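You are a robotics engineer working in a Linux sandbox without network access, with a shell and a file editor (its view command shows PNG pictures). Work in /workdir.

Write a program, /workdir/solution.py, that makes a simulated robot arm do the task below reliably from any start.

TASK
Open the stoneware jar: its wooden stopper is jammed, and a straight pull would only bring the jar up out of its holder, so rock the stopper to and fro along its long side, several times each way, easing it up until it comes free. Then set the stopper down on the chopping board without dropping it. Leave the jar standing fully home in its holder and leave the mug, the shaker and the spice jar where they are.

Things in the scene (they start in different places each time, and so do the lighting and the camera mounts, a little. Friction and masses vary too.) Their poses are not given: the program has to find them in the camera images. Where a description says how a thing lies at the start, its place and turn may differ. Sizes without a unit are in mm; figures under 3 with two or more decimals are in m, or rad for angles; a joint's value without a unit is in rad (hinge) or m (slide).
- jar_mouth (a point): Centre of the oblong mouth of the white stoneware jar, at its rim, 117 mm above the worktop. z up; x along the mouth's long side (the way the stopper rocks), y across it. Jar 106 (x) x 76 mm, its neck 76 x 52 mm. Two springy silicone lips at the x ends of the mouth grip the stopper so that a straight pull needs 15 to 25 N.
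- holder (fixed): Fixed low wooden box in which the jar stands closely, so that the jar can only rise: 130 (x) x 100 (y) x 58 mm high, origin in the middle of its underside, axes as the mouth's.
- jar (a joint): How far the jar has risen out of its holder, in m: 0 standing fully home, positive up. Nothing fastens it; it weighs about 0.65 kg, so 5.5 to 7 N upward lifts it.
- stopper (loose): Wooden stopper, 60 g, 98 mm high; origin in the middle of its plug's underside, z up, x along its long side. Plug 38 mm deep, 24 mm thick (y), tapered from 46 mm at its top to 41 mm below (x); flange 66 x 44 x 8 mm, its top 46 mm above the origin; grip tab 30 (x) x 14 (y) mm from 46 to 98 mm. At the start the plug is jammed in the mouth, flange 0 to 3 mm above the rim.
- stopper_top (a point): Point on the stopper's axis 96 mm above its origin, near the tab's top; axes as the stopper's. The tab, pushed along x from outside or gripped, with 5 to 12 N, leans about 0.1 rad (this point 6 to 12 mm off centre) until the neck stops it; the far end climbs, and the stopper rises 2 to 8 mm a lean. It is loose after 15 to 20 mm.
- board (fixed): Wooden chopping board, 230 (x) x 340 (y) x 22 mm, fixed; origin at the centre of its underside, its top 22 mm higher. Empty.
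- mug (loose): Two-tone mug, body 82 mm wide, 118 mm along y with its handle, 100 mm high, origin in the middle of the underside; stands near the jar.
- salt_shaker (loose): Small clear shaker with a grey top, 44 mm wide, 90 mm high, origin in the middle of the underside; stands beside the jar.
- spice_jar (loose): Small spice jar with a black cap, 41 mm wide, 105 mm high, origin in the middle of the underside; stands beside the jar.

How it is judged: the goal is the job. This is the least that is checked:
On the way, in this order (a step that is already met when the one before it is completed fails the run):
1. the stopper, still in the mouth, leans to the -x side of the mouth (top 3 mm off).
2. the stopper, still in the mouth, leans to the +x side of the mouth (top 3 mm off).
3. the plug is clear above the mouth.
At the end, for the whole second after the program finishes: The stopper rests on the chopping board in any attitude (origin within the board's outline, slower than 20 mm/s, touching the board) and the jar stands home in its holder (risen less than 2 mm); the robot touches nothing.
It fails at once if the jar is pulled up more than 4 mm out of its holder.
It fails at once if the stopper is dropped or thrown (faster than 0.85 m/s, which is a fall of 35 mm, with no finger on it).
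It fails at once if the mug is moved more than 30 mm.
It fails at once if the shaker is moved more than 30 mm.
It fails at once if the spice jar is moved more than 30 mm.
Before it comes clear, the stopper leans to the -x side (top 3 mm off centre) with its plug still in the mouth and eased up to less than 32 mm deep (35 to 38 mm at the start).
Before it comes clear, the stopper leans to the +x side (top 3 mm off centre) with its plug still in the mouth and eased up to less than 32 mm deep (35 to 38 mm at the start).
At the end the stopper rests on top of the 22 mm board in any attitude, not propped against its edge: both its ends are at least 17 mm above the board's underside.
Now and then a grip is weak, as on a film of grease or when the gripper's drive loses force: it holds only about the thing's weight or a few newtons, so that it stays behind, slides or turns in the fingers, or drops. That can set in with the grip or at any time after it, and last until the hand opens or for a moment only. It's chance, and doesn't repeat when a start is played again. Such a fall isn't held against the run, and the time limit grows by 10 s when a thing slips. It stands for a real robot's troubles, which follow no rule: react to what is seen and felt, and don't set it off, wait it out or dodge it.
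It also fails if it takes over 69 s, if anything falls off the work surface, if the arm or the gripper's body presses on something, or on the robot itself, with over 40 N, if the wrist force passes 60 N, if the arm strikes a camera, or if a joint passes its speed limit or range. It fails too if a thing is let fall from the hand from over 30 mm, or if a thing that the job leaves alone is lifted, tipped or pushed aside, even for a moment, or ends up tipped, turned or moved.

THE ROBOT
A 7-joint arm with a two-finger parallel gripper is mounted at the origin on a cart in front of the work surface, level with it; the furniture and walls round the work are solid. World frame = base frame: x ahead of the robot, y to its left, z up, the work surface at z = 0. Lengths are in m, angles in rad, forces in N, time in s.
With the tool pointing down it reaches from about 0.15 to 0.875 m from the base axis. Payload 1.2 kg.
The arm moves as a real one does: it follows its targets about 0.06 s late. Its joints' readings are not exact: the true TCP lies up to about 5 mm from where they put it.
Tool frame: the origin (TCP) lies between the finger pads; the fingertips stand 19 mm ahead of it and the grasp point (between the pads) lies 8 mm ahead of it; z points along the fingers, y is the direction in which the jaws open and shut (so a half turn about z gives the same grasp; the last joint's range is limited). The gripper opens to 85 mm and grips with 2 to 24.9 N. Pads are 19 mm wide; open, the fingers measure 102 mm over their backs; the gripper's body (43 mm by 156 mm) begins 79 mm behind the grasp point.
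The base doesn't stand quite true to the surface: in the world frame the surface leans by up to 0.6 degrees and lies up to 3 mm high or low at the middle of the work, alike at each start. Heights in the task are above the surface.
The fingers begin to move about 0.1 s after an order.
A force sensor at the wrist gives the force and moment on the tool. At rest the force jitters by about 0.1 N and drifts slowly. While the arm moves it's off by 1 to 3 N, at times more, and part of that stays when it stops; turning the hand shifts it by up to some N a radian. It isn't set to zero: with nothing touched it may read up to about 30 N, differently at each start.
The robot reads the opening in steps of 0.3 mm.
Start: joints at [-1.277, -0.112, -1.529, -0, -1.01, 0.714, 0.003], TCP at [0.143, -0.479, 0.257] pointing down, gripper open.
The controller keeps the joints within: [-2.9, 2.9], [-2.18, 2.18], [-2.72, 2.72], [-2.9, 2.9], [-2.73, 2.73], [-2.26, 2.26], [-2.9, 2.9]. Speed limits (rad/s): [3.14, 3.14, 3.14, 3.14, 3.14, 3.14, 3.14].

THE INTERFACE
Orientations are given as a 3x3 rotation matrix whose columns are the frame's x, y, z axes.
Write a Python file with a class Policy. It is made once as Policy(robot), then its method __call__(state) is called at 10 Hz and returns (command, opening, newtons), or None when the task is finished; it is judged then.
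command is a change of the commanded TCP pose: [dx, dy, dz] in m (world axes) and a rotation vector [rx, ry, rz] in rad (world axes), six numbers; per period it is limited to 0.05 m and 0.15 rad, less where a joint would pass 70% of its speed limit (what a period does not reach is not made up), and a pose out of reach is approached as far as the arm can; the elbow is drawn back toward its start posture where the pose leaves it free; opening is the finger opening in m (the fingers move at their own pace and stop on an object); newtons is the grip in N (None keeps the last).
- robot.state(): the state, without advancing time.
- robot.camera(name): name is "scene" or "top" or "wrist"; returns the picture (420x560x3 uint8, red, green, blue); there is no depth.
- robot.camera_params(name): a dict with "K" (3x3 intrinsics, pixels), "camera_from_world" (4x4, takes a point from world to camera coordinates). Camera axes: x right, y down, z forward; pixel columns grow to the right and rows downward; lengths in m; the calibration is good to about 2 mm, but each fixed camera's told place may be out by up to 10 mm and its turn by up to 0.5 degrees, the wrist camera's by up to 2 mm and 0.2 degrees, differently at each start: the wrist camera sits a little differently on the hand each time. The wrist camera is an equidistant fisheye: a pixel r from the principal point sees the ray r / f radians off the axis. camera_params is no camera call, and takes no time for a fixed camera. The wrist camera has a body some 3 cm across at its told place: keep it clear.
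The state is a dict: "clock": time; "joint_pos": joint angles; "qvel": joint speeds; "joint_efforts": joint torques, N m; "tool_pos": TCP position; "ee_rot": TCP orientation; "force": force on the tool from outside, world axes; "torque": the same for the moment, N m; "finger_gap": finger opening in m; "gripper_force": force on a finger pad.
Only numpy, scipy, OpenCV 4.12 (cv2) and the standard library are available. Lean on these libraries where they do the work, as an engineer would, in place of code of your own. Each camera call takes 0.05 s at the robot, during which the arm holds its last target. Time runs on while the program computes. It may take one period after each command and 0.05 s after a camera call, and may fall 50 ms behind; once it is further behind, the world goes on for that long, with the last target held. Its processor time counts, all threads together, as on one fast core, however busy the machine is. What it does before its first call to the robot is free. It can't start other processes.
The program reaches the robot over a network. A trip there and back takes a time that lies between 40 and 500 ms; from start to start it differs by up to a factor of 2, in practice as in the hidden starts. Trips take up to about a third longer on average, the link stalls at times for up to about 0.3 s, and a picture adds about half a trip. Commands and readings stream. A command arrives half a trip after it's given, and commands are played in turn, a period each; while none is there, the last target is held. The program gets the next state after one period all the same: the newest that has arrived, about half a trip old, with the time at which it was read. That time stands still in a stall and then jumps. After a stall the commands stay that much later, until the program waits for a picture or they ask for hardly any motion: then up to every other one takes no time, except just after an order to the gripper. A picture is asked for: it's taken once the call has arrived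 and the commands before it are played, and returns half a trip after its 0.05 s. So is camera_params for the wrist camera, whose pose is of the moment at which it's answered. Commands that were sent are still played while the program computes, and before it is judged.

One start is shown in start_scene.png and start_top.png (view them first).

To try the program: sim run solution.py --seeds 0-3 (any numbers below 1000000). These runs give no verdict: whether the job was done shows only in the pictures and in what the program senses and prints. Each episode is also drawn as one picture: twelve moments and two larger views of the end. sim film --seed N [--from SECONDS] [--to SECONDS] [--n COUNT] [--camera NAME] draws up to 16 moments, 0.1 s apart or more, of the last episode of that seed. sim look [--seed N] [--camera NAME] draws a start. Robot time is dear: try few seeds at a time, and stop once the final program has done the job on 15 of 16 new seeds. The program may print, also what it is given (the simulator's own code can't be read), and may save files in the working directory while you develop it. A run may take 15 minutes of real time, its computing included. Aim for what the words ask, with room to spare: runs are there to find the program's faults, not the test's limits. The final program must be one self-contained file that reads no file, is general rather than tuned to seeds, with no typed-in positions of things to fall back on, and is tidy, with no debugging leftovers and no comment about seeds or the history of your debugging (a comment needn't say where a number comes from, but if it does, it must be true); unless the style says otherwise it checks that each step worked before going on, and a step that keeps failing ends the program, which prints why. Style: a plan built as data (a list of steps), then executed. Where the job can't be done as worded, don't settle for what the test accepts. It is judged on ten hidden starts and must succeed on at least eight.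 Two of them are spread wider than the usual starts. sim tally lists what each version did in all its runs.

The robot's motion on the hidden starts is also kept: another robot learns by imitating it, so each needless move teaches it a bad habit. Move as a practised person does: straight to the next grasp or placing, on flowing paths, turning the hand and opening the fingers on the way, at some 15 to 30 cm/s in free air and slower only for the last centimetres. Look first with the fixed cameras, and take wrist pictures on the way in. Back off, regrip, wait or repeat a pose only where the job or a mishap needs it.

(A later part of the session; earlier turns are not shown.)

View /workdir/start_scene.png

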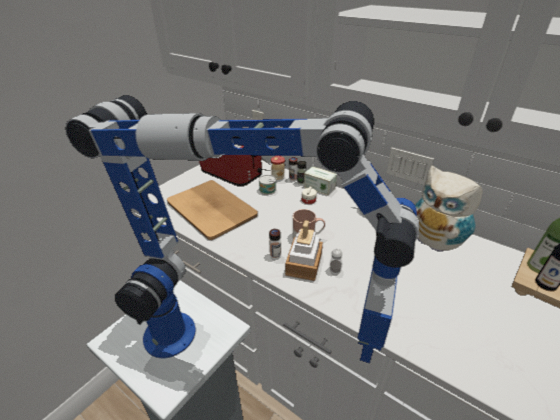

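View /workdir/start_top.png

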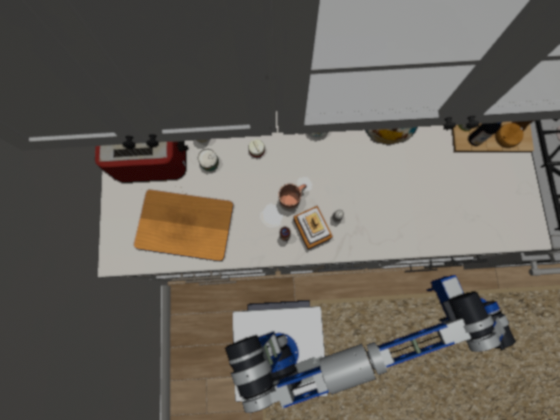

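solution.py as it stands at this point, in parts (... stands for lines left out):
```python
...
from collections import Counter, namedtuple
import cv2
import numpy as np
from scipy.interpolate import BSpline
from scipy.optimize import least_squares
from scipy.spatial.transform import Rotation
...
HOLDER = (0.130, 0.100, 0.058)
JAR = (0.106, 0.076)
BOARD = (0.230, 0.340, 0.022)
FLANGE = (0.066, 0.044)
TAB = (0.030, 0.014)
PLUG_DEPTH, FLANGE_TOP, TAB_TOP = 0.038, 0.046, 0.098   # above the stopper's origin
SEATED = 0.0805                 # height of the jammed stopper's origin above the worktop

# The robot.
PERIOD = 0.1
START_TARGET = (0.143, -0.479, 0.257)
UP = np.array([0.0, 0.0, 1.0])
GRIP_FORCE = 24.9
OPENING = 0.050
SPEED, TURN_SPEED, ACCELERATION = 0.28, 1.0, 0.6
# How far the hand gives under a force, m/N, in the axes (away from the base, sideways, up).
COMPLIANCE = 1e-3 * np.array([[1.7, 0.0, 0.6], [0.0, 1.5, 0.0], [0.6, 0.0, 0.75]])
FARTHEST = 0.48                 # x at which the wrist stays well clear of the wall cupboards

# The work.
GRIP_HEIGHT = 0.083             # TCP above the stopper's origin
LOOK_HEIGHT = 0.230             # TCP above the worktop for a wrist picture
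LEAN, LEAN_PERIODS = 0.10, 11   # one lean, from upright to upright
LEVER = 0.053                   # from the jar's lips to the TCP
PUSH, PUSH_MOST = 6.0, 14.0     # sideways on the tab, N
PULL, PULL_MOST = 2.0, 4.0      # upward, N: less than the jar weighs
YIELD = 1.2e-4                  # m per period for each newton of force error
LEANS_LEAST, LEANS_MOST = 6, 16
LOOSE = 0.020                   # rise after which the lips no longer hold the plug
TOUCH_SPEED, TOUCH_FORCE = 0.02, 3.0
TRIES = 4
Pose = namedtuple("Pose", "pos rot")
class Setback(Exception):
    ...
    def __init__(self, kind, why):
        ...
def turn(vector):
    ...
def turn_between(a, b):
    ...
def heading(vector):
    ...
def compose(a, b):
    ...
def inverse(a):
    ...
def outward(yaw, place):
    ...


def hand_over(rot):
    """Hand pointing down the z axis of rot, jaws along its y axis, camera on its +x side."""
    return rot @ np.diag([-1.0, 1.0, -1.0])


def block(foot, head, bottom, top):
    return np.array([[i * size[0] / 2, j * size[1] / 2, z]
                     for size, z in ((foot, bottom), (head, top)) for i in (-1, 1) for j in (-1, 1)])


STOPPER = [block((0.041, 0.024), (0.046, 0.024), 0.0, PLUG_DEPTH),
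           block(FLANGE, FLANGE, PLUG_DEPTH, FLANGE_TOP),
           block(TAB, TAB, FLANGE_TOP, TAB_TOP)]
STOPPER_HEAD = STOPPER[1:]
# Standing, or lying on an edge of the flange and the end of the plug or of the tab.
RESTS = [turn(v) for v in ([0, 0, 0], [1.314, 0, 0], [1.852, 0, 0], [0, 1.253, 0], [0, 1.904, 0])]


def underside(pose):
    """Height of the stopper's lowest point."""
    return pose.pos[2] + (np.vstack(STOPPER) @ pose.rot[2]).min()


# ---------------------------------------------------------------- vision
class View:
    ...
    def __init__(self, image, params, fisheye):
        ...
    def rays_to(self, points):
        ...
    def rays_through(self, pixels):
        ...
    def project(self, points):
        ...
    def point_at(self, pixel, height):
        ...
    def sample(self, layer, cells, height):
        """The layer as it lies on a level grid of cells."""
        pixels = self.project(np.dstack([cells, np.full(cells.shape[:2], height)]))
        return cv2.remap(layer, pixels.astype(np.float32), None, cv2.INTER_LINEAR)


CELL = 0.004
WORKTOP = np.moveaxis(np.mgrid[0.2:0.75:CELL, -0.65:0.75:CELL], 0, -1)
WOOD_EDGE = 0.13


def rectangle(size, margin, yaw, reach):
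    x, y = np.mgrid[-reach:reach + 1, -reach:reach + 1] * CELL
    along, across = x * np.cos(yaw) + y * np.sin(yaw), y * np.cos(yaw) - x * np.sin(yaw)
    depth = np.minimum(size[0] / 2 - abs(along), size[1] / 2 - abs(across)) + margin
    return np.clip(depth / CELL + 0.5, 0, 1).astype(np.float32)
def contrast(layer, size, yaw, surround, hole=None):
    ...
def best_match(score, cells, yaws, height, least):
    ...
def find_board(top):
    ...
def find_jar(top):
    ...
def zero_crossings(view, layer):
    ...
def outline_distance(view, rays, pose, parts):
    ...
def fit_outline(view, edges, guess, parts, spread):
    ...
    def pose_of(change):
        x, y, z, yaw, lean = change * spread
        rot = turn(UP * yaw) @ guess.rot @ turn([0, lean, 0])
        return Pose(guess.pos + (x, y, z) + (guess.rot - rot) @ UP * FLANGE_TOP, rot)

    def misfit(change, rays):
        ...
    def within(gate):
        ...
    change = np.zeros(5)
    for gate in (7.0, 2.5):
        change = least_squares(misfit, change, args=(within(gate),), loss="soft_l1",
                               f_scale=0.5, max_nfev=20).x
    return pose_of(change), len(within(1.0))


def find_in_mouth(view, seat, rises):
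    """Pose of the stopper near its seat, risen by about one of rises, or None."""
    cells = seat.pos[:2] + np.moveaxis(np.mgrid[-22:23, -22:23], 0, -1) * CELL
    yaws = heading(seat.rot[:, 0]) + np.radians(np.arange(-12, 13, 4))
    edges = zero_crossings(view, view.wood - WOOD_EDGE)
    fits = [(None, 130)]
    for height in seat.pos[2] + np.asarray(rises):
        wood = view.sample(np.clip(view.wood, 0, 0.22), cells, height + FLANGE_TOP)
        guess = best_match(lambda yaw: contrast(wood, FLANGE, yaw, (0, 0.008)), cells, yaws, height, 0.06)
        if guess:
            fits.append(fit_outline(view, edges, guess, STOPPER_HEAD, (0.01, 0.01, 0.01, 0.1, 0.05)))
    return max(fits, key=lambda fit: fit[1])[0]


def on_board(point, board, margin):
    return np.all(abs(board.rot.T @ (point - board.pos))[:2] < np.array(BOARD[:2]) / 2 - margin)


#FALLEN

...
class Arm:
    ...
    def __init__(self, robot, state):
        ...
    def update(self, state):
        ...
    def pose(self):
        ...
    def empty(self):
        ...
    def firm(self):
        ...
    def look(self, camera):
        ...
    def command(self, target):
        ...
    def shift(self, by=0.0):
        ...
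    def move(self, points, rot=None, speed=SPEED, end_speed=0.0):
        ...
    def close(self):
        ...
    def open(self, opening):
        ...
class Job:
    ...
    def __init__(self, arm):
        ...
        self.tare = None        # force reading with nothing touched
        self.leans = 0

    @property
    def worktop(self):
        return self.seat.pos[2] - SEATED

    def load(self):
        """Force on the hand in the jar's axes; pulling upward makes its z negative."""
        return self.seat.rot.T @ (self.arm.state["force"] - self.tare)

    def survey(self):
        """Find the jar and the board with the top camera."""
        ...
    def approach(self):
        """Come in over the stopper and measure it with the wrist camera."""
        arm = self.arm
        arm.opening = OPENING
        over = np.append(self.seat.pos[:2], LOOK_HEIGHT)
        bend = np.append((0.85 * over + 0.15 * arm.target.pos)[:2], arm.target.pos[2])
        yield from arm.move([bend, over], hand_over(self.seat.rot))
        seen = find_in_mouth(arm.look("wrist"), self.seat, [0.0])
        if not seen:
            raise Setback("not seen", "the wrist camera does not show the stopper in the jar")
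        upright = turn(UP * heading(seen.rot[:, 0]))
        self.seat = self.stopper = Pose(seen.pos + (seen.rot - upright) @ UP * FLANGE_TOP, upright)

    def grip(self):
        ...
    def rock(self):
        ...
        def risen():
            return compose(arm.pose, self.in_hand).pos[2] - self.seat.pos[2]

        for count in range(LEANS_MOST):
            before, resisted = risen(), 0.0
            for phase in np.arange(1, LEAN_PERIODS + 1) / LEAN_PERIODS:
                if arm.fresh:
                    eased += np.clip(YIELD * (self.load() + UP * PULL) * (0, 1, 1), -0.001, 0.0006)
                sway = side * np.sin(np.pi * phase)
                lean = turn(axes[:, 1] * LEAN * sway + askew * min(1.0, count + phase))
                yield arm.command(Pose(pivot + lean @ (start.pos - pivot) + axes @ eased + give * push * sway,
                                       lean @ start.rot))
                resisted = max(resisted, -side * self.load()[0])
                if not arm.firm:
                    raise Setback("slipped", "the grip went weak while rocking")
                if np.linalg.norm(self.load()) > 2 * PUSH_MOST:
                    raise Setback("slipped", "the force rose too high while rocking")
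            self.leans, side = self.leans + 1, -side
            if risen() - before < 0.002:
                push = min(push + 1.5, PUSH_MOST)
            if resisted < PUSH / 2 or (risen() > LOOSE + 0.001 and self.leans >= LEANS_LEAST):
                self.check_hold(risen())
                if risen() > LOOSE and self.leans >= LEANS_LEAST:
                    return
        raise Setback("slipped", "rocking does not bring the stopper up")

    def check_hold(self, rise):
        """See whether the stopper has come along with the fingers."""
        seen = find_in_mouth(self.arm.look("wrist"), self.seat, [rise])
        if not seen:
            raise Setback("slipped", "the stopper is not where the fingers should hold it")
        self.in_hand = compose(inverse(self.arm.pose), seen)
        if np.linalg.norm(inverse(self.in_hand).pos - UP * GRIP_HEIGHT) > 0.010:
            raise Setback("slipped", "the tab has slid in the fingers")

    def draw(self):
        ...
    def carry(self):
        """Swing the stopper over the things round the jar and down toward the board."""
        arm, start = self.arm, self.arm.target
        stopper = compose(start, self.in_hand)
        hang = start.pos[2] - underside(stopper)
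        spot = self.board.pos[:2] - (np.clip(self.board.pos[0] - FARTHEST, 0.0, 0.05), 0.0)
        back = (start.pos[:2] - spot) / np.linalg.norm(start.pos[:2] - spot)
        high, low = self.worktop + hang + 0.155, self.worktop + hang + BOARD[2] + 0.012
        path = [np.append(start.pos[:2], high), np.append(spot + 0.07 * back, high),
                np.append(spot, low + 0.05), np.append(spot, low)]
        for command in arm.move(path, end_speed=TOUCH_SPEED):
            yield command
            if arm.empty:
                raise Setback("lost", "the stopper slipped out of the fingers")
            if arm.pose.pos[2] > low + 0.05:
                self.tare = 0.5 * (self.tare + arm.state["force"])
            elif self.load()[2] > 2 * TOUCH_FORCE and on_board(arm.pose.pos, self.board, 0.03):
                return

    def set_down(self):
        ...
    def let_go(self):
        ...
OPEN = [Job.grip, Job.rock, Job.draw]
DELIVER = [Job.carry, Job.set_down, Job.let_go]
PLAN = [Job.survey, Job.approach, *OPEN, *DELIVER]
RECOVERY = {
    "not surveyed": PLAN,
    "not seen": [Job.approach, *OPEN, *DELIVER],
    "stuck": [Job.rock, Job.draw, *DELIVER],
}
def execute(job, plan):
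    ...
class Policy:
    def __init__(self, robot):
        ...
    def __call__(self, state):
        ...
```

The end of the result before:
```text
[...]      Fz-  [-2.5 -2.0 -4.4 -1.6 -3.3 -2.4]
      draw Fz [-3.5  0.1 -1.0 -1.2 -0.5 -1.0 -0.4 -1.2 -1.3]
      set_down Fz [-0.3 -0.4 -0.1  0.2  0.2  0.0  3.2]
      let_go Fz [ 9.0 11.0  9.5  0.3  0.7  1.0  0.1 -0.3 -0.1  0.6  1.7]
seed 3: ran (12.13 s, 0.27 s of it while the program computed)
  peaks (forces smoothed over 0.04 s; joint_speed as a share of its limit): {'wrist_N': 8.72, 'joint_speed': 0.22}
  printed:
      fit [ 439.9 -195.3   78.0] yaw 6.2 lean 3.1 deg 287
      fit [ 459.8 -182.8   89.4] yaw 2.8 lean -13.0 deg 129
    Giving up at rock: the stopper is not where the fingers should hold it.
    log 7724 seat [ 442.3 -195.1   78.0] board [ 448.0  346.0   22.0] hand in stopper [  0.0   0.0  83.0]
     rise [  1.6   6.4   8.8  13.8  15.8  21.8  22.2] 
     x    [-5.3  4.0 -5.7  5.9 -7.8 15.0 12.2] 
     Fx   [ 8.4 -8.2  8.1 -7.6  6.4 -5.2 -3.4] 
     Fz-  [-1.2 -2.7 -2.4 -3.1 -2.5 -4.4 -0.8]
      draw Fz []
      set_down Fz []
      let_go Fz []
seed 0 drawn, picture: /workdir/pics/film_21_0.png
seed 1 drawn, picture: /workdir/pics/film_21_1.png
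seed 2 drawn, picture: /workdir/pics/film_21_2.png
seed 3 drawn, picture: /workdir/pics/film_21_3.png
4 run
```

```bash
cd /workdir; cat > show.py <<'E'
import pickle,sys
from solution import *
np.set_printoptions(precision=1,suppress=True,linewidth=200,floatmode='fixed',sign=' ')
def load(k):
    L,P,seat,board=pickle.load(open(f'data/L{k}.pkl','rb')); V=[]
    for c,im,f,ce,(t,R),st,step in P:
        H=np.eye(4);H[:3,:3]=R;H[:3,3]=t
        v=View(im,{'K':np.array([[f,0,ce[0]],[0,f,ce[1]],[0,0,1]]),'camera_from_world':H},c=='wrist');v.st=st;v.step=step;V.append(v)
    return L,V,Pose(*seat),Pose(*board)
if __name__=='__main__':
    L,V,seat,b=load(sys.argv[1]);R=seat.rot;g=seat.pos+UP*GRIP_HEIGHT
    for n,st,(p,r),tare,k in L:
        if float(sys.argv[2])<=st['clock']<=float(sys.argv[3]):
            print(n[:5],k,'%.2f'%st['clock'],'c',R.T@(p-g)*1e3,'p',R.T@(st['tool_pos']-g)*1e3,'r %.1f'%(R.T@turn_between(hand_over(R),st['ee_rot'])*100)[1],'F',R.T@(st['force']-(0 if tare is None else tare)),'%.1f %.1f'%(st['finger_gap']*1e3,st['gripper_force']))
E
python3 show.py 2110 2.2 12; python3 -c "
from show import *
cv2.imwrite('pics/W.png',np.hstack([np.vstack([cv2.resize(v.image[90:340,170:390],None,fx=2,fy=2) for v in load(k)[1][1:3]]) for k in (2110,7491,4356,7724)])[...,::-1])"
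```

View /workdir/pics/W.png

```text
grip 0 2.22 c [  8.8   4.1  66.7] p [  4.1   0.6  71.4] r 0.6 F [ -2.0   9.0 -14.5] 49.9 0.0
grip 0 2.62 c [  6.0   2.8  58.5] p [  8.8   5.1  69.8] r 0.5 F [ -1.7   9.3 -14.4] 49.9 0.0
grip 0 2.73 c [  3.4   1.6  47.0] p [  9.6   3.9  69.8] r 0.2 F [ -1.7   9.3 -14.8] 49.9 0.0
grip 0 2.83 c [  1.7   0.8  35.3] p [ 11.7   2.5  66.0] r -0.8 F [ -1.0   9.6 -13.6] 49.9 0.0
grip 0 2.91 c [  0.7   0.3  23.5] p [  7.5   0.9  58.5] r -0.1 F [ -0.8   9.0 -14.0] 49.9 0.0
grip 0 3.03 c [  0.2   0.1  11.7] p [ 3.3 -0.3 42.8] r 0.2 F [ -1.0   9.2 -13.6] 49.9 0.0
grip 0 3.12 c [ 0.0  0.0  2.9] p [ 1.6 -0.4 31.7] r 0.2 F [ -1.6   9.1 -14.6] 49.9 0.0
grip 0 3.21 c [ 0.0  0.0  0.0] p [ 0.8 -0.5 22.3] r 0.1 F [ -1.6   8.6 -14.4] 49.9 0.0
grip 0 3.33 c [ 0.0  0.0  0.0] p [ 0.3 -0.5  9.7] r -0.2 F [ -1.5   9.1 -14.6] 49.9 0.0
grip 0 3.43 c [ 0.0  0.0  0.0] p [-0.1 -0.5  2.8] r -0.1 F [ -2.0   9.0 -14.5] 49.9 0.0
grip 0 3.53 c [ 0.0  0.0  0.0] p [ 0.3 -0.5  1.1] r -0.1 F [ -1.9   9.4 -14.4] 49.9 0.0
grip 0 3.62 c [ 0.0  0.0  0.0] p [ 0.3 -0.3  0.9] r -0.1 F [ -1.8   9.0 -14.5] 43.7 0.0
grip 0 3.73 c [ 0.0  0.0  0.0] p [ 0.3 -0.1  0.7] r -0.1 F [ -1.7   9.2 -14.5] 30.7 0.0
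grip 0 3.82 c [ 0.0  0.0  0.0] p [ 0.3 -0.0  0.6] r -0.0 F [ -1.5   9.2 -14.3] 20.0 0.0
rock 0 3.92 c [-4.4 -0.1 -0.7] p [ 0.3  1.8  0.6] r -0.1 F [-0.3 -0.8  1.2] 13.8 24.8
rock 0 4.03 c [-8.4  0.1 -1.2] p [ 0.3  1.5  0.6] r -0.0 F [-0.6  2.0  1.8] 13.8 24.8
rock 0 4.13 c [-11.7   0.1  -1.4] p [ 0.0  1.7  0.5] r -1.1 F [ 1.0 -0.4  4.8] 13.8 24.9
rock 0 4.23 c [-14.1   0.0  -1.5] p [-1.1  1.7  0.3] r -4.6 F [ 2.8 -0.2  2.5] 13.8 24.9
rock 0 4.33 c [-15.3   0.0  -1.4] p [-2.6  1.8  0.7] r -7.7 F [ 3.1  0.1  1.3] 13.8 24.9
rock 0 4.42 c [-15.3   0.1  -1.1] p [-3.9  1.8  1.0] r -10.0 F [ 5.1  0.3  1.1] 13.8 24.9
rock 0 4.53 c [-14.1   0.1  -0.6] p [-4.9  1.8  1.4] r -11.9 F [ 7.5  0.4 -0.5] 13.8 24.9
rock 0 4.60 c [-11.7   0.2   0.1] p [-5.4  1.8  1.5] r -12.5 F [ 8.2  0.5 -1.5] 13.8 24.9
rock 0 4.72 c [-8.4  0.2  1.3] p [-5.4  1.8  1.5] r -12.5 F [ 7.6  0.3  0.6] 13.8 24.9
rock 0 4.83 c [-4.4  0.3  2.6] p [-5.4  1.8  1.5] r -11.3 F [ 6.3  0.3  0.7] 13.8 24.9
rock 0 4.93 c [ 0.0  0.4  4.0] p [-5.5  1.9  1.5] r -8.7 F [ 4.2  0.6  1.5] 13.8 24.9
rock 1 5.03 c [ 5.1  0.4  5.7] p [-5.5  1.9  1.7] r -5.6 F [ 3.1  0.2  1.0] 13.8 24.9
rock 1 5.13 c [ 9.8  0.4  7.0] p [-5.3  1.9  1.8] r -1.5 F [ 1.6 -0.2  0.3] 13.8 24.9
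rock 1 5.23 c [ 13.6   0.4   8.4] p [-4.1  1.9  2.4] r 2.3 F [-0.3  0.0  1.8] 13.8 24.9
rock 1 5.32 c [ 16.4   0.5   9.3] p [-2.2  1.9  3.5] r 5.3 F [-1.0  0.4  0.5] 13.8 24.9
rock 1 5.42 c [ 17.9   0.5  10.1] p [-0.2  1.9  4.5] r 8.6 F [-3.5  0.1  1.7] 13.8 24.9
rock 1 5.53 c [ 17.9   0.5  10.6] p [ 1.6  2.0  5.7] r 11.7 F [-6.6 -0.0  2.6] 13.8 24.9
rock 1 5.62 c [ 16.4   0.5  10.9] p [ 2.4  1.9  6.1] r 13.2 F [-8.1  0.2  2.9] 13.8 24.9
rock 1 5.73 c [ 13.6   0.5  10.7] p [ 2.9  2.0  6.5] r 14.2 F [-7.4  0.2  2.0] 13.8 24.9
rock 1 5.83 c [ 9.8  0.5  9.9] p [ 3.0  1.9  6.6] r 14.1 F [-7.2  0.3 -1.6] 13.8 24.9
rock 1 5.93 c [ 5.1  0.6  8.8] p [ 3.0  1.9  6.5] r 12.8 F [-5.7  0.4 -1.5] 13.8 24.9
rock 1 6.03 c [ 0.0  0.6  7.7] p [ 2.9  1.9  6.4] r 10.5 F [-4.1  0.4 -1.4] 13.8 24.9
rock 2 6.13 c [-5.1  0.6  6.2] p [ 2.9  1.8  6.3] r 6.7 F [-2.3  0.3 -3.1] 13.8 24.9
rock 2 6.22 c [-9.8  0.6  5.1] p [ 2.0  1.8  6.4] r 3.6 F [ 0.2  0.0 -1.8] 13.8 24.9
rock 2 6.33 c [-13.6   0.6   4.3] p [-0.6  1.7  6.9] r -0.4 F [ 0.8  0.3  0.3] 13.8 24.9
rock 2 6.42 c [-16.4   0.6   3.8] p [-2.6  1.7  7.3] r -4.2 F [ 1.5  0.3  0.4] 13.8 24.9
rock 2 6.53 c [-17.9   0.6   3.8] p [-4.4  1.7  7.7] r -7.4 F [ 3.4  0.0  0.9] 13.8 24.9
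rock 2 6.63 c [-17.9   0.7   4.2] p [-6.1  1.7  8.0] r -10.2 F [ 4.5  0.8  1.4] 13.8 24.9
rock 2 6.72 c [-16.4   0.8   4.9] p [-7.2  1.6  8.2] r -11.7 F [ 6.8  0.8  0.7] 13.8 24.9
rock 2 6.83 c [-13.6   0.9   5.8] p [-7.9  1.6  8.3] r -12.6 F [ 7.1  0.7 -0.4] 13.8 24.9
rock 2 6.92 c [-9.8  1.0  7.3] p [-7.9  1.6  8.3] r -12.6 F [ 6.5  0.8  1.3] 13.8 24.9
rock 2 7.03 c [-5.1  1.1  8.9] p [-7.8  1.7  8.3] r -11.2 F [ 6.0  0.5  1.3] 13.8 24.9
rock 2 7.11 c [-0.0  1.2 10.6] p [-7.5  1.7  8.4] r -9.4 F [ 4.0  0.9  1.2] 13.8 24.9
rock 3 7.22 c [  5.1   1.3  12.1] p [-7.2  1.8  8.5] r -5.8 F [ 2.6  0.7  0.7] 13.8 24.9
rock 3 7.33 c [  9.8   1.4  13.6] p [-6.8  1.8  8.7] r -1.3 F [ 0.7  0.3  0.7] 13.8 24.9
rock 3 7.43 c [ 13.6   1.4  14.9] p [-4.4  1.8  9.7] r 2.4 F [-0.5  0.4  1.8] 13.8 24.9
rock 3 7.53 c [ 16.4   1.5  16.1] p [-2.4  1.9 11.0] r 6.0 F [-2.3  0.8  2.3] 13.8 24.9
rock 3 7.62 c [ 17.9   1.6  17.0] p [-0.8  1.9 11.9] r 8.8 F [-3.6  0.5  3.0] 13.8 24.9
rock 3 7.73 c [ 17.9   1.7  17.6] p [  1.2   1.9  13.0] r 11.8 F [-7.2  0.7  3.1] 13.8 24.9
rock 3 7.83 c [ 16.4   1.7  17.8] p [  2.2   1.9  13.5] r 13.4 F [-7.5  0.4  2.6] 13.8 24.9
rock 3 7.93 c [ 13.6   1.8  17.6] p [  2.7   1.9  13.8] r 14.2 F [-7.4  0.6  1.6] 13.8 24.9
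rock 3 8.03 c [  9.8   1.8  16.9] p [  3.0   1.9  13.9] r 14.1 F [-6.9  0.2 -0.6] 13.8 24.9
rock 3 8.13 c [  5.1   1.8  15.8] p [  3.8   1.9  14.2] r 12.5 F [-5.1  0.1 -1.5] 13.8 24.9
rock 3 8.23 c [  0.0   1.8  14.7] p [  3.8   1.8  14.1] r 9.9 F [-4.1 -0.0 -1.4] 13.8 24.9
rock 4 8.33 c [-5.1  1.7 13.3] p [  3.7   1.8  14.0] r 6.4 F [-1.8 -0.3 -2.6] 13.8 24.9
rock 4 8.42 c [-9.8  1.7 12.2] p [  2.0   1.7  14.4] r 3.4 F [-1.7  0.1 -0.9] 13.8 24.9
rock 4 8.52 c [-13.6   1.7  11.4] p [-0.3  1.6 14.7] r -0.2 F [-0.4  0.1 -0.5] 13.8 24.9
rock 4 8.63 c [-16.4   1.7  10.8] p [-2.9  1.5 14.7] r -4.5 F [ 1.2 -0.4 -0.3] 13.8 24.9
rock 4 8.73 c [-17.9   1.7  10.8] p [-4.9  1.5 14.9] r -7.5 F [ 3.0  0.5  1.1] 13.8 24.9
rock 4 8.82 c [-17.9   1.7  11.1] p [-6.3  1.4 15.1] r -9.8 F [ 3.2  0.2  0.5] 13.8 24.9
rock 4 8.93 c [-16.4   1.7  11.8] p [-7.7  1.4 15.3] r -11.7 F [ 6.1 -0.1  1.0] 13.8 24.9
rock 4 9.03 c [-13.6   1.7  12.9] p [-8.9  1.4 15.3] r -12.4 F [ 6.4 -0.3  0.5] 13.8 24.9
rock 4 9.12 c [-9.8  1.7 14.5] p [-8.9  1.4 15.3] r -12.4 F [ 6.1 -0.0  2.3] 13.8 24.9
rock 4 9.23 c [-5.1  1.7 16.2] p [-9.0  1.5 15.3] r -11.0 F [ 5.0  0.0  2.0] 13.8 24.9
rock 4 9.32 c [-0.0  1.8 17.9] p [-9.0  1.5 15.4] r -9.0 F [ 4.4  0.1  1.7] 13.8 24.9
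rock 5 9.43 c [  5.8   1.8  19.6] p [-7.3  1.5 15.3] r -5.4 F [ 3.7  0.2 -0.1] 13.8 24.9
rock 5 9.53 c [ 11.1   1.8  21.0] p [-5.3  1.5 15.1] r -2.3 F [ 2.9  0.3 -1.9] 13.8 24.9
rock 5 9.63 c [ 15.6   1.9  22.0] p [-3.3  1.5 15.4] r 1.3 F [ 2.6  0.3 -2.8] 13.8 24.9
rock 5 9.72 c [ 18.7   1.9  22.9] p [-1.0  1.4 16.8] r 4.6 F [ 0.1 -0.1 -0.7] 13.8 24.9
rock 5 9.83 c [ 20.4   1.9  23.6] p [  1.7   1.2  18.1] r 8.3 F [-1.1  0.4  0.2] 13.8 24.9
rock 5 9.92 c [ 20.4   2.0  23.9] p [  3.5   1.2  18.9] r 10.7 F [-3.4  0.2  1.1] 13.8 24.9
rock 5 10.03 c [ 18.7   2.1  23.9] p [  7.3   1.3  20.0] r 12.4 F [-5.7  0.8  0.7] 13.8 24.9
rock 5 10.13 c [ 15.6   2.1  23.3] p [ 12.1   1.2  21.1] r 12.3 F [-4.3  0.5 -0.6] 13.8 24.9
rock 5 10.22 c [ 11.1   2.1  22.2] p [ 14.4   1.2  21.7] r 11.7 F [-4.7 -0.2 -1.5] 13.8 24.9
rock 5 10.32 c [  5.8   2.1  20.7] p [ 15.7   1.1  22.2] r 10.5 F [-4.8  0.1 -3.6] 13.8 24.9
rock 5 10.43 c [  0.0   2.1  19.2] p [ 15.4   1.1  23.1] r 8.1 F [-3.7  0.2 -1.7] 13.8 24.9
rock 6 10.53 c [  0.0   2.1  19.2] p [ 13.8   1.1  23.7] r 5.0 F [-2.5 -0.6 -1.2] 13.8 24.9
```

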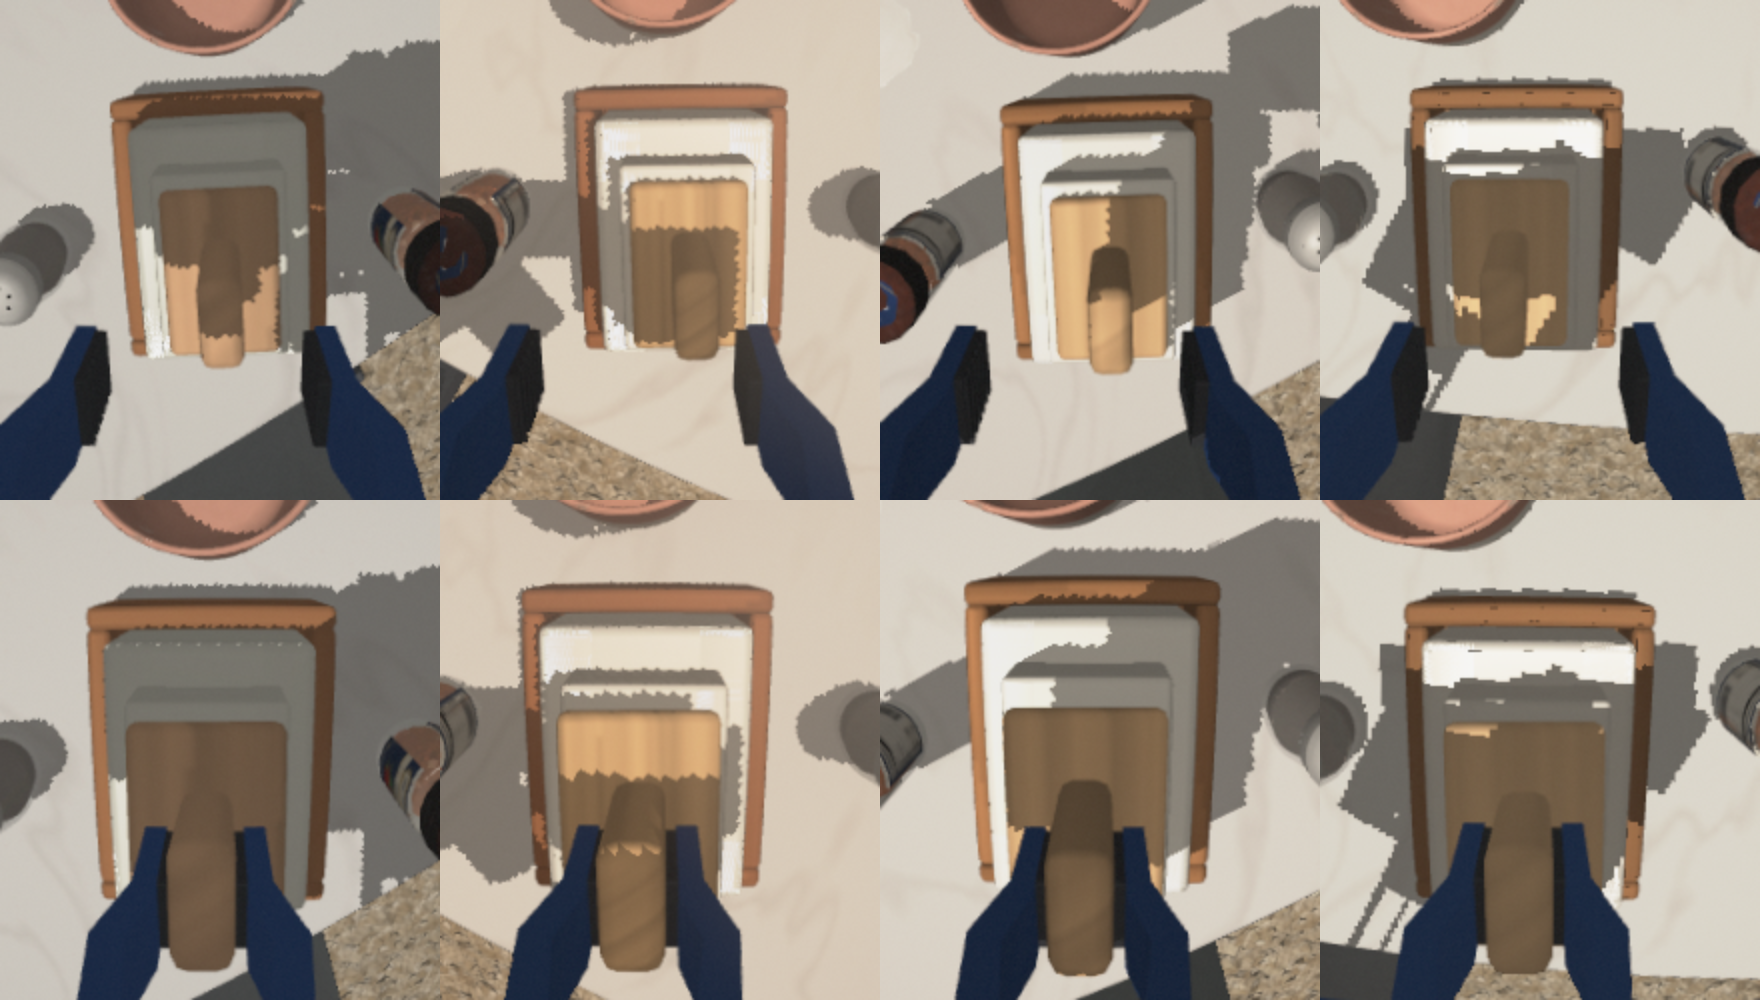

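```bash
cd /workdir; cat > t5.py <<'E'
from show import *
import solution as S
def rounded(b,r):
    s=np.sign(b-b.mean(0))
    return np.vstack([b-r*s*m for m in 1-np.eye(3)])
D=[load(k) for k in (2110,7491,4356,7724)]
for rf,rt in((0.0001,.0001),(.001,.001),(.001,.002),(.0015,.002),(.001,.003),(.0015,.0025)):
    P=[rounded(STOPPER[1],rf),rounded(STOPPER[2],rt)];print(rf,rt)
    for L,V,seat,b in D:
        v=V[1];e=zero_crossings(v,v.wood-WOOD_EDGE);p,n=fit_outline(v,e,seat,P,(0.01, 0.01, 0.01, 0.1, 0.05))
        v=V[2];H=Pose(v.st['tool_pos'],v.st['ee_rot']);e=zero_crossings(v,v.wood-WOOD_EDGE)
        q,m=fit_outline(v,e,compose(H,inverse(Pose(UP*GRIP_HEIGHT,hand_over(np.eye(3))))),P,(0.01, 0.01, 0.01, 0.1, 0.05))
        h=compose(inverse(q),H)
        print('  ',p.pos*1e3,'%.1f'%-np.degrees(p.rot[2,0]),n,'|',h.pos*1e3,'%.1f'%np.degrees(h.rot[2,0]),m)
E
python3 t5.py
```

View /workdir/pics/film_21_1.png

```text
0.0001 0.0001
   [ 427.5 -255.4   77.9] 2.4 291 | [-14.6   0.3  62.7] -5.1 224
   [ 460.6 -203.1   78.1] 2.8 280 | [-3.8  0.0 79.7] -6.8 285
   [ 446.0 -201.9   75.6] 2.6 289 | [-3.3  1.8 79.3] -4.6 297
   [ 439.9 -195.3   78.1] 3.1 287 | [  1.4   1.5  81.1] -4.3 256
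0.001 0.001
   [ 427.8 -255.7   79.4] 2.4 292 | [-14.6   0.4  61.8] -5.0 222
   [ 461.0 -202.9   79.5] 2.8 281 | [-3.8  0.0 78.8] -6.5 288
   [ 446.4 -202.1   77.1] 2.5 291 | [-3.0  1.9 79.0] -3.9 296
   [ 440.4 -195.3   79.5] 2.9 291 | [-2.2  1.4 79.2] -9.0 273
0.001 0.002
   [ 428.1 -255.9   79.6] 2.0 296 | [-13.9   0.4  61.9] -4.9 214
   [ 461.3 -202.7   79.7] 2.3 284 | [-3.3  0.1 79.0] -5.8 300
   [ 446.8 -202.3   77.4] 2.0 292 | [-2.5  1.9 79.1] -3.0 300
   [ 440.8 -195.3   79.7] 2.5 298 | [-1.6  1.4 79.4] -8.2 267
0.0015 0.002
   [ 428.2 -255.9   80.4] 2.2 296 | [-4.5  1.6 74.1] -12.1 199
   [ 461.4 -202.6   80.5] 2.5 285 | [-3.7  0.0 78.4] -6.0 298
   [ 446.9 -202.3   78.2] 2.2 292 | [-2.8  1.9 78.6] -3.2 300
   [ 440.8 -195.3   80.5] 2.7 296 | [-1.9  1.4 78.7] -8.5 266
0.001 0.003
   [ 428.7 -256.2   80.0] 1.2 301 | [-13.9   0.4  62.9] -2.7 211
   [ 461.8 -202.4   80.1] 1.6 287 | [-2.7  0.1 79.1] -4.7 307
   [ 447.3 -202.6   77.7] 1.3 293 | [-1.8  1.9 79.2] -1.8 316
   [ 441.3 -195.3   80.0] 1.8 300 | [-1.1  1.5 79.6] -7.4 286
0.0015 0.0025
   [ 428.5 -256.1   80.6] 1.9 299 | [-2.9  2.0 78.1] -9.9 280
   [ 461.6 -202.5   80.7] 2.2 286 | [-3.3  0.1 78.5] -5.5 304
   [ 447.1 -202.5   78.4] 1.9 294 | [-2.5  1.9 78.6] -2.7 306
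   [ 441.1 -195.3   80.6] 2.4 298 | [-1.7  1.5 78.9] -8.1 271
```

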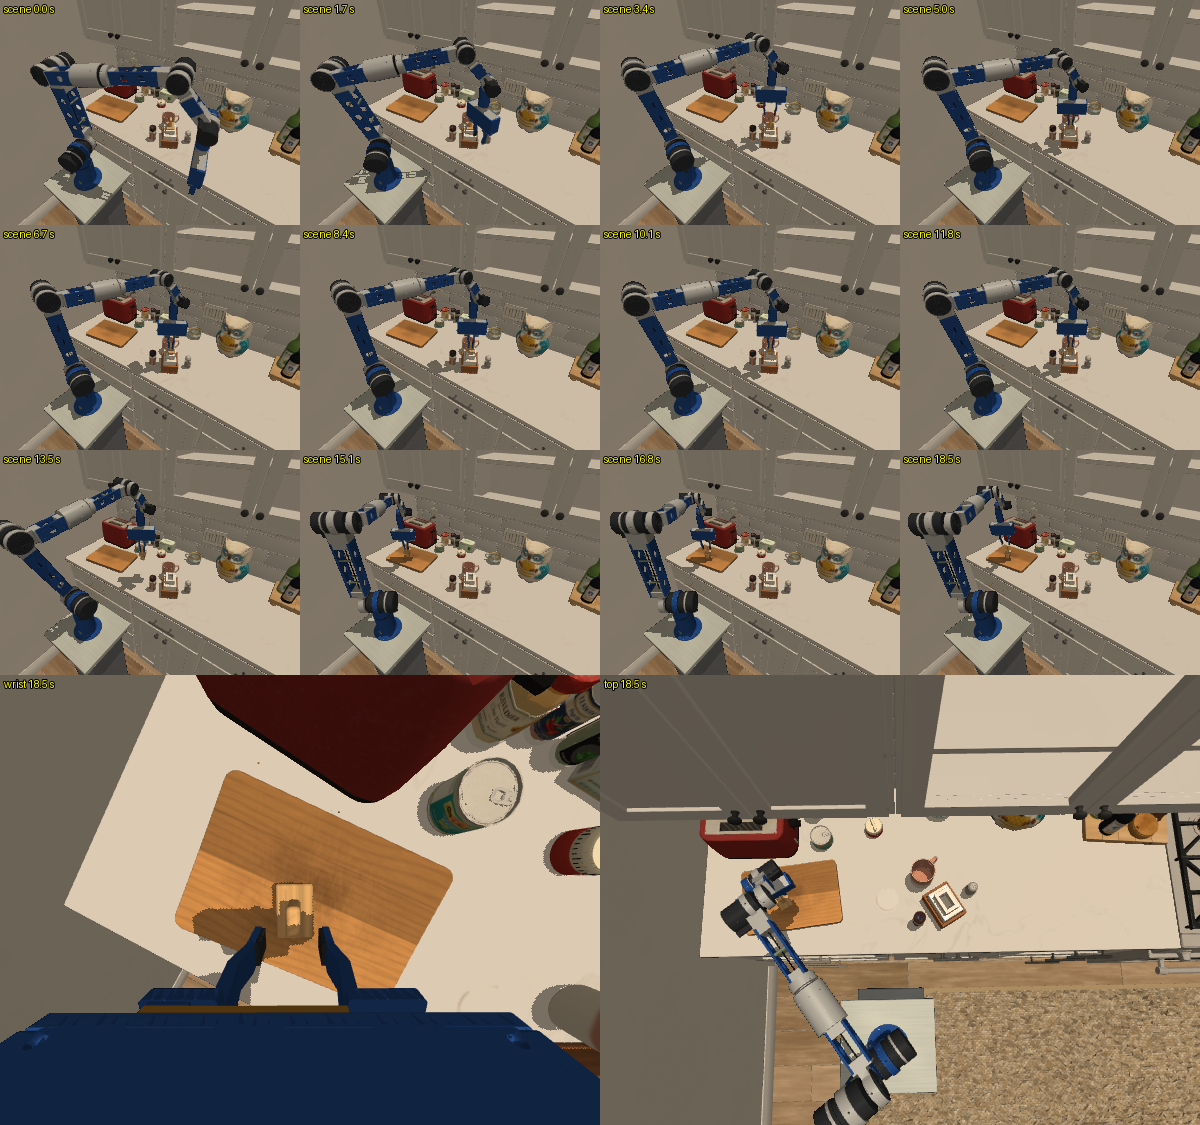

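```bash
cd /workdir; python3 - <<'E'
s=open('solution.py').read()
def rep(a,b):
    global s
    assert s.count(a)==1,a
    s=s.replace(a,b)
def between(a,b,new):
    global s
    i=s.index(a);j=s.index(b,i);s=s[:i]+new+s[j:]
between("def block(","STOPPER_HEAD",'''def block(foot, head, bottom, top, bevel):
    """Vertices of a tapered box with bevelled edges."""
    return np.array([np.array([i * size[0] / 2, j * size[1] / 2, z]) - bevel * inset * (i, j, k)
                     for size, z, k in ((foot, bottom, -1), (head, top, 1))
                     for i in (-1, 1) for j in (-1, 1) for inset in 1 - np.eye(3)])


STOPPER = [block((0.041, 0.024), (0.046, 0.024), 0.0, PLUG_DEPTH + 0.001, 0.001),
           block(FLANGE, FLANGE, PLUG_DEPTH, FLANGE_TOP, 0.001),
           block(TAB, TAB, PLUG_DEPTH, TAB_TOP, 0.0035)]
''')
rep('''def underside(''','''def leaned(pose, angle, height):
    """The stopper leaned along its long side, about a point at a height on its axis."""
    rot = pose.rot @ turn([0, angle, 0])
    return Pose(pose.pos + (pose.rot - rot) @ UP * height, rot)


def underside(''')
rep('''        rot = turn(UP * yaw) @ guess.rot @ turn([0, lean, 0])
        return Pose(guess.pos + (x, y, z) + (guess.rot - rot) @ UP * FLANGE_TOP, rot)
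''','''        return leaned(Pose(guess.pos + (x, y, z), turn(UP * yaw) @ guess.rot), lean, FLANGE_TOP)
''')
between("def find_in_mouth(","def on_board",'''def fit_head(view, guesses):
    """The best fit of the flange and tab from several guesses, or None if all are poor."""
    edges = zero_crossings(view, view.wood - WOOD_EDGE)
    fits = [fit_outline(view, edges, guess, STOPPER_HEAD, (0.01, 0.01, 0.01, 0.1, 0.05)) for guess in guesses]
    return max([(None, EDGE_POINTS_LEAST), *fits], key=lambda fit: fit[1])[0]


def find_in_mouth(view, seat, rises=(0.0,), leans=(0.0,)):
    """Pose of the stopper near its seat, risen and leaning about as given, or None."""
    cells = seat.pos[:2] + np.moveaxis(np.mgrid[-22:23, -22:23], 0, -1) * CELL
    yaws = heading(seat.rot[:, 0]) + np.radians(np.arange(-12, 13, 4))
    near = np.linalg.norm(cells - seat.pos[:2], axis=-1) < 0.04
    guesses = []
    for height in seat.pos[2] + np.array(rises):
        wood = view.sample(np.clip(view.wood, 0, 0.22), cells, height + FLANGE_TOP)
        match = best_match(lambda yaw: near * contrast(wood, FLANGE, yaw, (0, 0.008)), cells, yaws, height, 0.06)
        guesses += [leaned(match, lean, FLANGE_TOP) for lean in leans if match]
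    return fit_head(view, guesses)


''')
rep("WOOD_EDGE = 0.13\n","WOOD_EDGE = 0.13                # View.wood halfway between white and the stopper\nEDGE_POINTS_LEAST = 170\n")
rep("if risen() - before < 0.002:","if count and risen() - before < 0.001:")
rep("self.check_hold(risen())","self.check_hold()")
rep("def check_hold(self, rise):","def check_hold(self):")
rep('''        seen = find_in_mouth(self.arm.look("wrist"), self.seat, [rise])
''','''        view = self.arm.look("wrist")
        held = compose(self.arm.pose, self.in_hand)
        seen = fit_head(view, [leaned(held, lean, GRIP_HEIGHT - PADS) for lean in (-0.15, 0.0, 0.15)])
''')
rep("self.seat, [0.0])","self.seat)")
rep("OPENING = 0.050\n","OPENING = 0.050\nPADS = 0.008                    # middle of the pads ahead of the TCP\n")
rep("#RECOVER\n",'''    def release_in_mouth(self):
        """After a slip: take the strain off, leave the stopper in the mouth and measure it again."""
        arm = self.arm
        if not arm.empty:
            lifted = compose(arm.pose, self.in_hand).pos[2] - self.seat.pos[2] - LOOSE - 0.005
            yield from arm.move([arm.pose.pos - UP * max(lifted, 0.0)], arm.pose.rot, speed=0.06)
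        yield from arm.open(OPENING)
        over = np.append(self.seat.pos[:2], LOOK_HEIGHT + 0.015)
        yield from arm.move([np.append(arm.target.pos[:2], over[2]), over], hand_over(self.seat.rot))
        self.stopper = find_in_mouth(arm.look("wrist"), self.seat, (0.004, 0.018), (-0.1, 0.1))
        if not self.stopper:
            raise Setback("lost", "the stopper is not in the jar")

    def search(self):
        """Look for a fallen stopper: here first, then along the way from the jar to the board."""
        arm = self.arm
        arm.opening = 0.085
        for place in (arm.target.pos[:2], self.spot, (self.spot + self.seat.pos[:2]) / 2, self.seat.pos[:2]):
            over = np.append(place, LOOK_HEIGHT)
            yield from arm.move([np.append(arm.target.pos[:2], over[2]), over], hand_over(self.seat.rot))
            self.stopper = find_fallen(arm.look("wrist"), self.worktop, self.board)
            if self.stopper:
                return
        raise Setback(None, "the fallen stopper is nowhere to be seen")
''')
rep('''        spot = self.board.pos[:2] - (np.clip(self.board.pos[0] - FARTHEST, 0.0, 0.05), 0.0)
''','')
rep("arm, start = self.arm, self.arm.target\n        stopper","arm, start, spot = self.arm, self.arm.target, self.spot\n        stopper")
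rep('''    def load(self):''','''    @property
    def spot(self):
        """Where on the board the stopper goes."""
        return self.board.pos[:2] - (np.clip(self.board.pos[0] - FARTHEST, 0.0, 0.05), 0.0)

    def load(self):''')
rep("#FALLEN\n","def find_fallen(view, worktop, board):\n    return None\n")
rep('''    "stuck":''','''    "slipped": [Job.release_in_mouth, *OPEN, *DELIVER],
    "lost": [Job.search],
    "stuck":''')
open('solution.py','w').write(s)
E
cat > f_drop.py <<'E'
def _fault(c,st):
    k=int(_PICS[0][1].sum())%10000
    if _J['step']=='carry' and _J['n']>=9+k%15 and not _J.get('done'): return c[0],(0.03 if _J['n']<12+k%15 else 0),c[2]
    if _J['step']=='search': _J['done']=1
    return c
E
cat solution.py dev_tail.py f_drop.py > dev.py; rm data/L*; sim run dev.py --seeds 4-9 | grep -v "Fz \["
```

```text
seed 4: ran (28.73 s, 0.59 s of it while the program computed)
  peaks (forces smoothed over 0.04 s; joint_speed as a share of its limit): {'wrist_N': 7.87, 'joint_speed': 0.21}
  printed:
      fit [ 491.3 -106.6   78.8] yaw -28.5 lean 1.1 deg 292
      fit [ 499.4 -111.2   80.1] yaw -28.3 lean -5.4 deg 310
      fit [ 494.6 -108.7   80.9] yaw -28.2 lean 1.5 deg 345
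      fit [ 495.1 -108.9   80.6] yaw -28.1 lean 1.0 deg 342
      fit [ 507.9 -115.9   80.5] yaw -28.6 lean -15.1 deg 195
      fit [ 500.3 -111.7   79.3] yaw -28.3 lean -7.4 deg 205
      fit [ 490.8 -106.6   78.2] yaw -28.1 lean -3.5 deg 285
    rock: the tab has slid in the fingers.
      fit [ 489.1 -106.3   78.2] yaw -28.3 lean 1.1 deg 272
      fit [ 489.1 -106.3   78.2] yaw -28.3 lean 1.1 deg 272
      fit [ 489.1 -106.3   78.2] yaw -28.3 lean 1.1 deg 272
      fit [ 489.1 -106.3   78.2] yaw -28.3 lean 1.1 deg 272
      fit [ 512.0 -115.3  108.0] yaw -27.1 lean -12.1 deg 227
      fit [ 492.0 -105.0  104.9] yaw -28.1 lean 2.7 deg 327
      fit [ 491.7 -104.9  105.5] yaw -28.1 lean 3.2 deg 322
    carry: the stopper slipped out of the fingers.
    Giving up at search: the fallen stopper is nowhere to be seen.
    log 5852 seat [ 492.0 -107.1   78.8] board [ 468.0  378.0   22.0] hand in stopper [-1.0  1.6 81.7]
     rise [-1.5  8.0  1.1  5.1  7.1 11.2 12.9 20.0 20.6 24.6] 
     x    [-15.5  16.6  -8.0   1.3  -8.5  -0.7 -10.4  10.6  -7.3  11.3] 
     Fx   [-1.3  1.6  7.9 -7.0  6.2 -6.9  5.6 -4.7  5.6 -3.9] 
     Fz-  [-0.8 -1.6 -1.1 -2.0 -3.1 -2.4 -4.7 -2.7 -1.8 -2.8]
seed 5: ran (20.75 s, 0.34 s of it while the program computed)
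  peaks (forces smoothed over 0.04 s; joint_speed as a share of its limit): {'wrist_N': 7.92, 'joint_speed': 0.24}
  printed:
      fit [ 486.1 -185.7   78.8] yaw -14.6 lean 1.0 deg 304
      fit [ 510.9 -187.9  115.5] yaw -12.9 lean -6.9 deg 157
      fit [ 487.4 -183.2  103.4] yaw -14.6 lean 3.8 deg 310
      fit [ 487.4 -183.3  103.3] yaw -14.5 lean 3.8 deg 310
    set_down: the stopper slipped out of the fingers.
    Giving up at search: the fallen stopper is nowhere to be seen.
    log 5394 seat [ 486.8 -185.9   78.8] board [ 472.0  190.0   22.0] hand in stopper [-0.6  2.0 81.6]
     rise [  1.7   5.8   8.0  12.0  14.1  21.8] 
     x    [-5.5  3.0 -6.9  1.9 -8.5 11.9] 
     Fx   [ 7.2 -7.2  6.0 -7.1  5.6 -5.8] 
     Fz-  [-1.1 -2.0 -4.3 -0.4 -3.9 -2.8]
seed 6: ran (22.07 s, 0.36 s of it while the program computed)
  peaks (forces smoothed over 0.04 s; joint_speed as a share of its limit): {'wrist_N': 8.22, 'joint_speed': 0.21}
  printed:
      fit [ 456.5 -222.4   82.1] yaw -8.1 lean 1.1 deg 306
      fit [ 483.4 -226.2  118.0] yaw -6.0 lean -7.3 deg 137
      fit [ 453.5 -221.8  124.5] yaw -8.3 lean 15.0 deg 224
      fit [ 455.5 -223.9  107.0] yaw -7.9 lean 6.5 deg 277
    set_down: the stopper slipped out of the fingers.
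    Giving up at search: the fallen stopper is nowhere to be seen.
    log 358 seat [ 457.4 -222.5   82.1] board [ 480.0  398.0   22.0] hand in stopper [-1.5  2.0 80.2]
     rise [  1.4   5.8   7.8  12.2  14.1  22.5] 
     x    [-5.6  3.2 -7.3  2.0 -8.3 13.6] 
     Fx   [ 8.3 -6.6  5.6 -7.0  5.7 -4.8] 
     Fz-  [-1.5 -2.8 -4.6 -2.3 -3.8 -2.7]
seed 7: ran (21.81 s, 0.36 s of it while the program computed)
  peaks (forces smoothed over 0.04 s; joint_speed as a share of its limit): {'wrist_N': 7.69, 'joint_speed': 0.27}
  printed:
      fit [465.7 -54.6  77.6] yaw -18.6 lean 1.3 deg 290
      fit [490.5 -59.9 114.3] yaw -16.5 lean -8.2 deg 158
      fit [467.6 -53.6 104.8] yaw -18.1 lean 3.8 deg 283
      fit [467.8 -53.8 103.8] yaw -17.9 lean 3.1 deg 284
    carry: the stopper slipped out of the fingers.
    Giving up at search: the fallen stopper is nowhere to be seen.
    log 4561 seat [466.7 -54.9  77.5] board [ 496.0  298.0   22.0] hand in stopper [-1.4  1.0 81.6]
     rise [  1.6   5.3   7.3  11.3  13.1  20.6  19.6  24.5] 
     x    [-4.2  3.0 -6.8  1.9 -8.0 10.1 -7.2 11.2] 
     Fx   [ 7.6 -7.4  6.0 -7.4  5.5 -5.3  6.1 -3.8] 
     Fz-  [-1.1 -3.3 -4.7 -2.9 -3.7 -3.5 -2.1 -3.4]
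seed 8: ran (23.54 s, 0.34 s of it while the program computed)
  peaks (forces smoothed over 0.04 s; joint_speed as a share of its limit): {'wrist_N': 8.72, 'joint_speed': 0.26}
  printed:
      fit [ 415.6 -153.1   81.3] yaw 20.2 lean 0.9 deg 306
      fit [ 443.5 -142.4  115.2] yaw 22.9 lean -13.4 deg 165
      fit [ 415.2 -154.2  108.2] yaw 20.4 lean 5.1 deg 285
      fit [ 415.2 -154.2  108.2] yaw 20.4 lean 5.1 deg 286
    set_down: the stopper slipped out of the fingers.
    Giving up at search: the fallen stopper is nowhere to be seen.
    log 1136 seat [ 416.3 -152.8   81.3] board [ 464.0  254.0   22.0] hand in stopper [-0.5  1.0 81.8]
     rise [  1.5   6.7   8.1  12.6  13.7  20.4  19.2  26.1] 
     x    [-5.5  5.5 -4.3  6.3 -5.5 14.1 -8.3 14.7] 
     Fx   [ 8.0 -8.5  7.0 -6.9  6.3 -5.1  4.9 -4.5] 
     Fz-  [-0.1 -3.6 -3.6 -3.8 -3.5 -3.1 -1.8 -2.4]
seed 9: ran (23.2 s, 0.35 s of it while the program computed)
  peaks (forces smoothed over 0.04 s; joint_speed as a share of its limit): {'wrist_N': 9.11, 'joint_speed': 0.26}
  printed:
      fit [ 391.1 -285.4   80.4] yaw 19.6 lean 0.2 deg 304
      fit [ 417.3 -272.8  111.8] yaw 22.6 lean -12.8 deg 231
      fit [ 390.6 -283.7  104.2] yaw 19.8 lean 4.1 deg 318
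      fit [ 390.2 -283.8  105.0] yaw 19.8 lean 4.7 deg 313
    carry: the stopper slipped out of the fingers.
    Giving up at search: the fallen stopper is nowhere to be seen.
    log 1556 seat [ 391.3 -285.4   80.4] board [ 500.0  326.0   22.0] hand in stopper [-0.8  2.2 82.2]
     rise [  1.6   6.5   9.0  13.0  14.6  18.3  18.8  22.6] 
     x    [-5.1  5.1 -3.9  5.1 -7.4  8.8 -7.3 12.8] 
     Fx   [ 8.6 -8.2  8.7 -7.7  5.9 -5.4  5.8 -5.2] 
     Fz-  [-0.5 -3.7 -2.0 -2.3 -2.7 -3.3 -2.7 -3.3]
seed 4 drawn, picture: /workdir/pics/film_27_4.png
seed 5 drawn, picture: /workdir/pics/film_27_5.png
seed 6 drawn, picture: /workdir/pics/film_27_6.png
seed 7 drawn, picture: /workdir/pics/film_27_7.png
seed 8 drawn, picture: /workdir/pics/film_27_8.png
seed 9 drawn, picture: /workdir/pics/film_27_9.png
6 run
```

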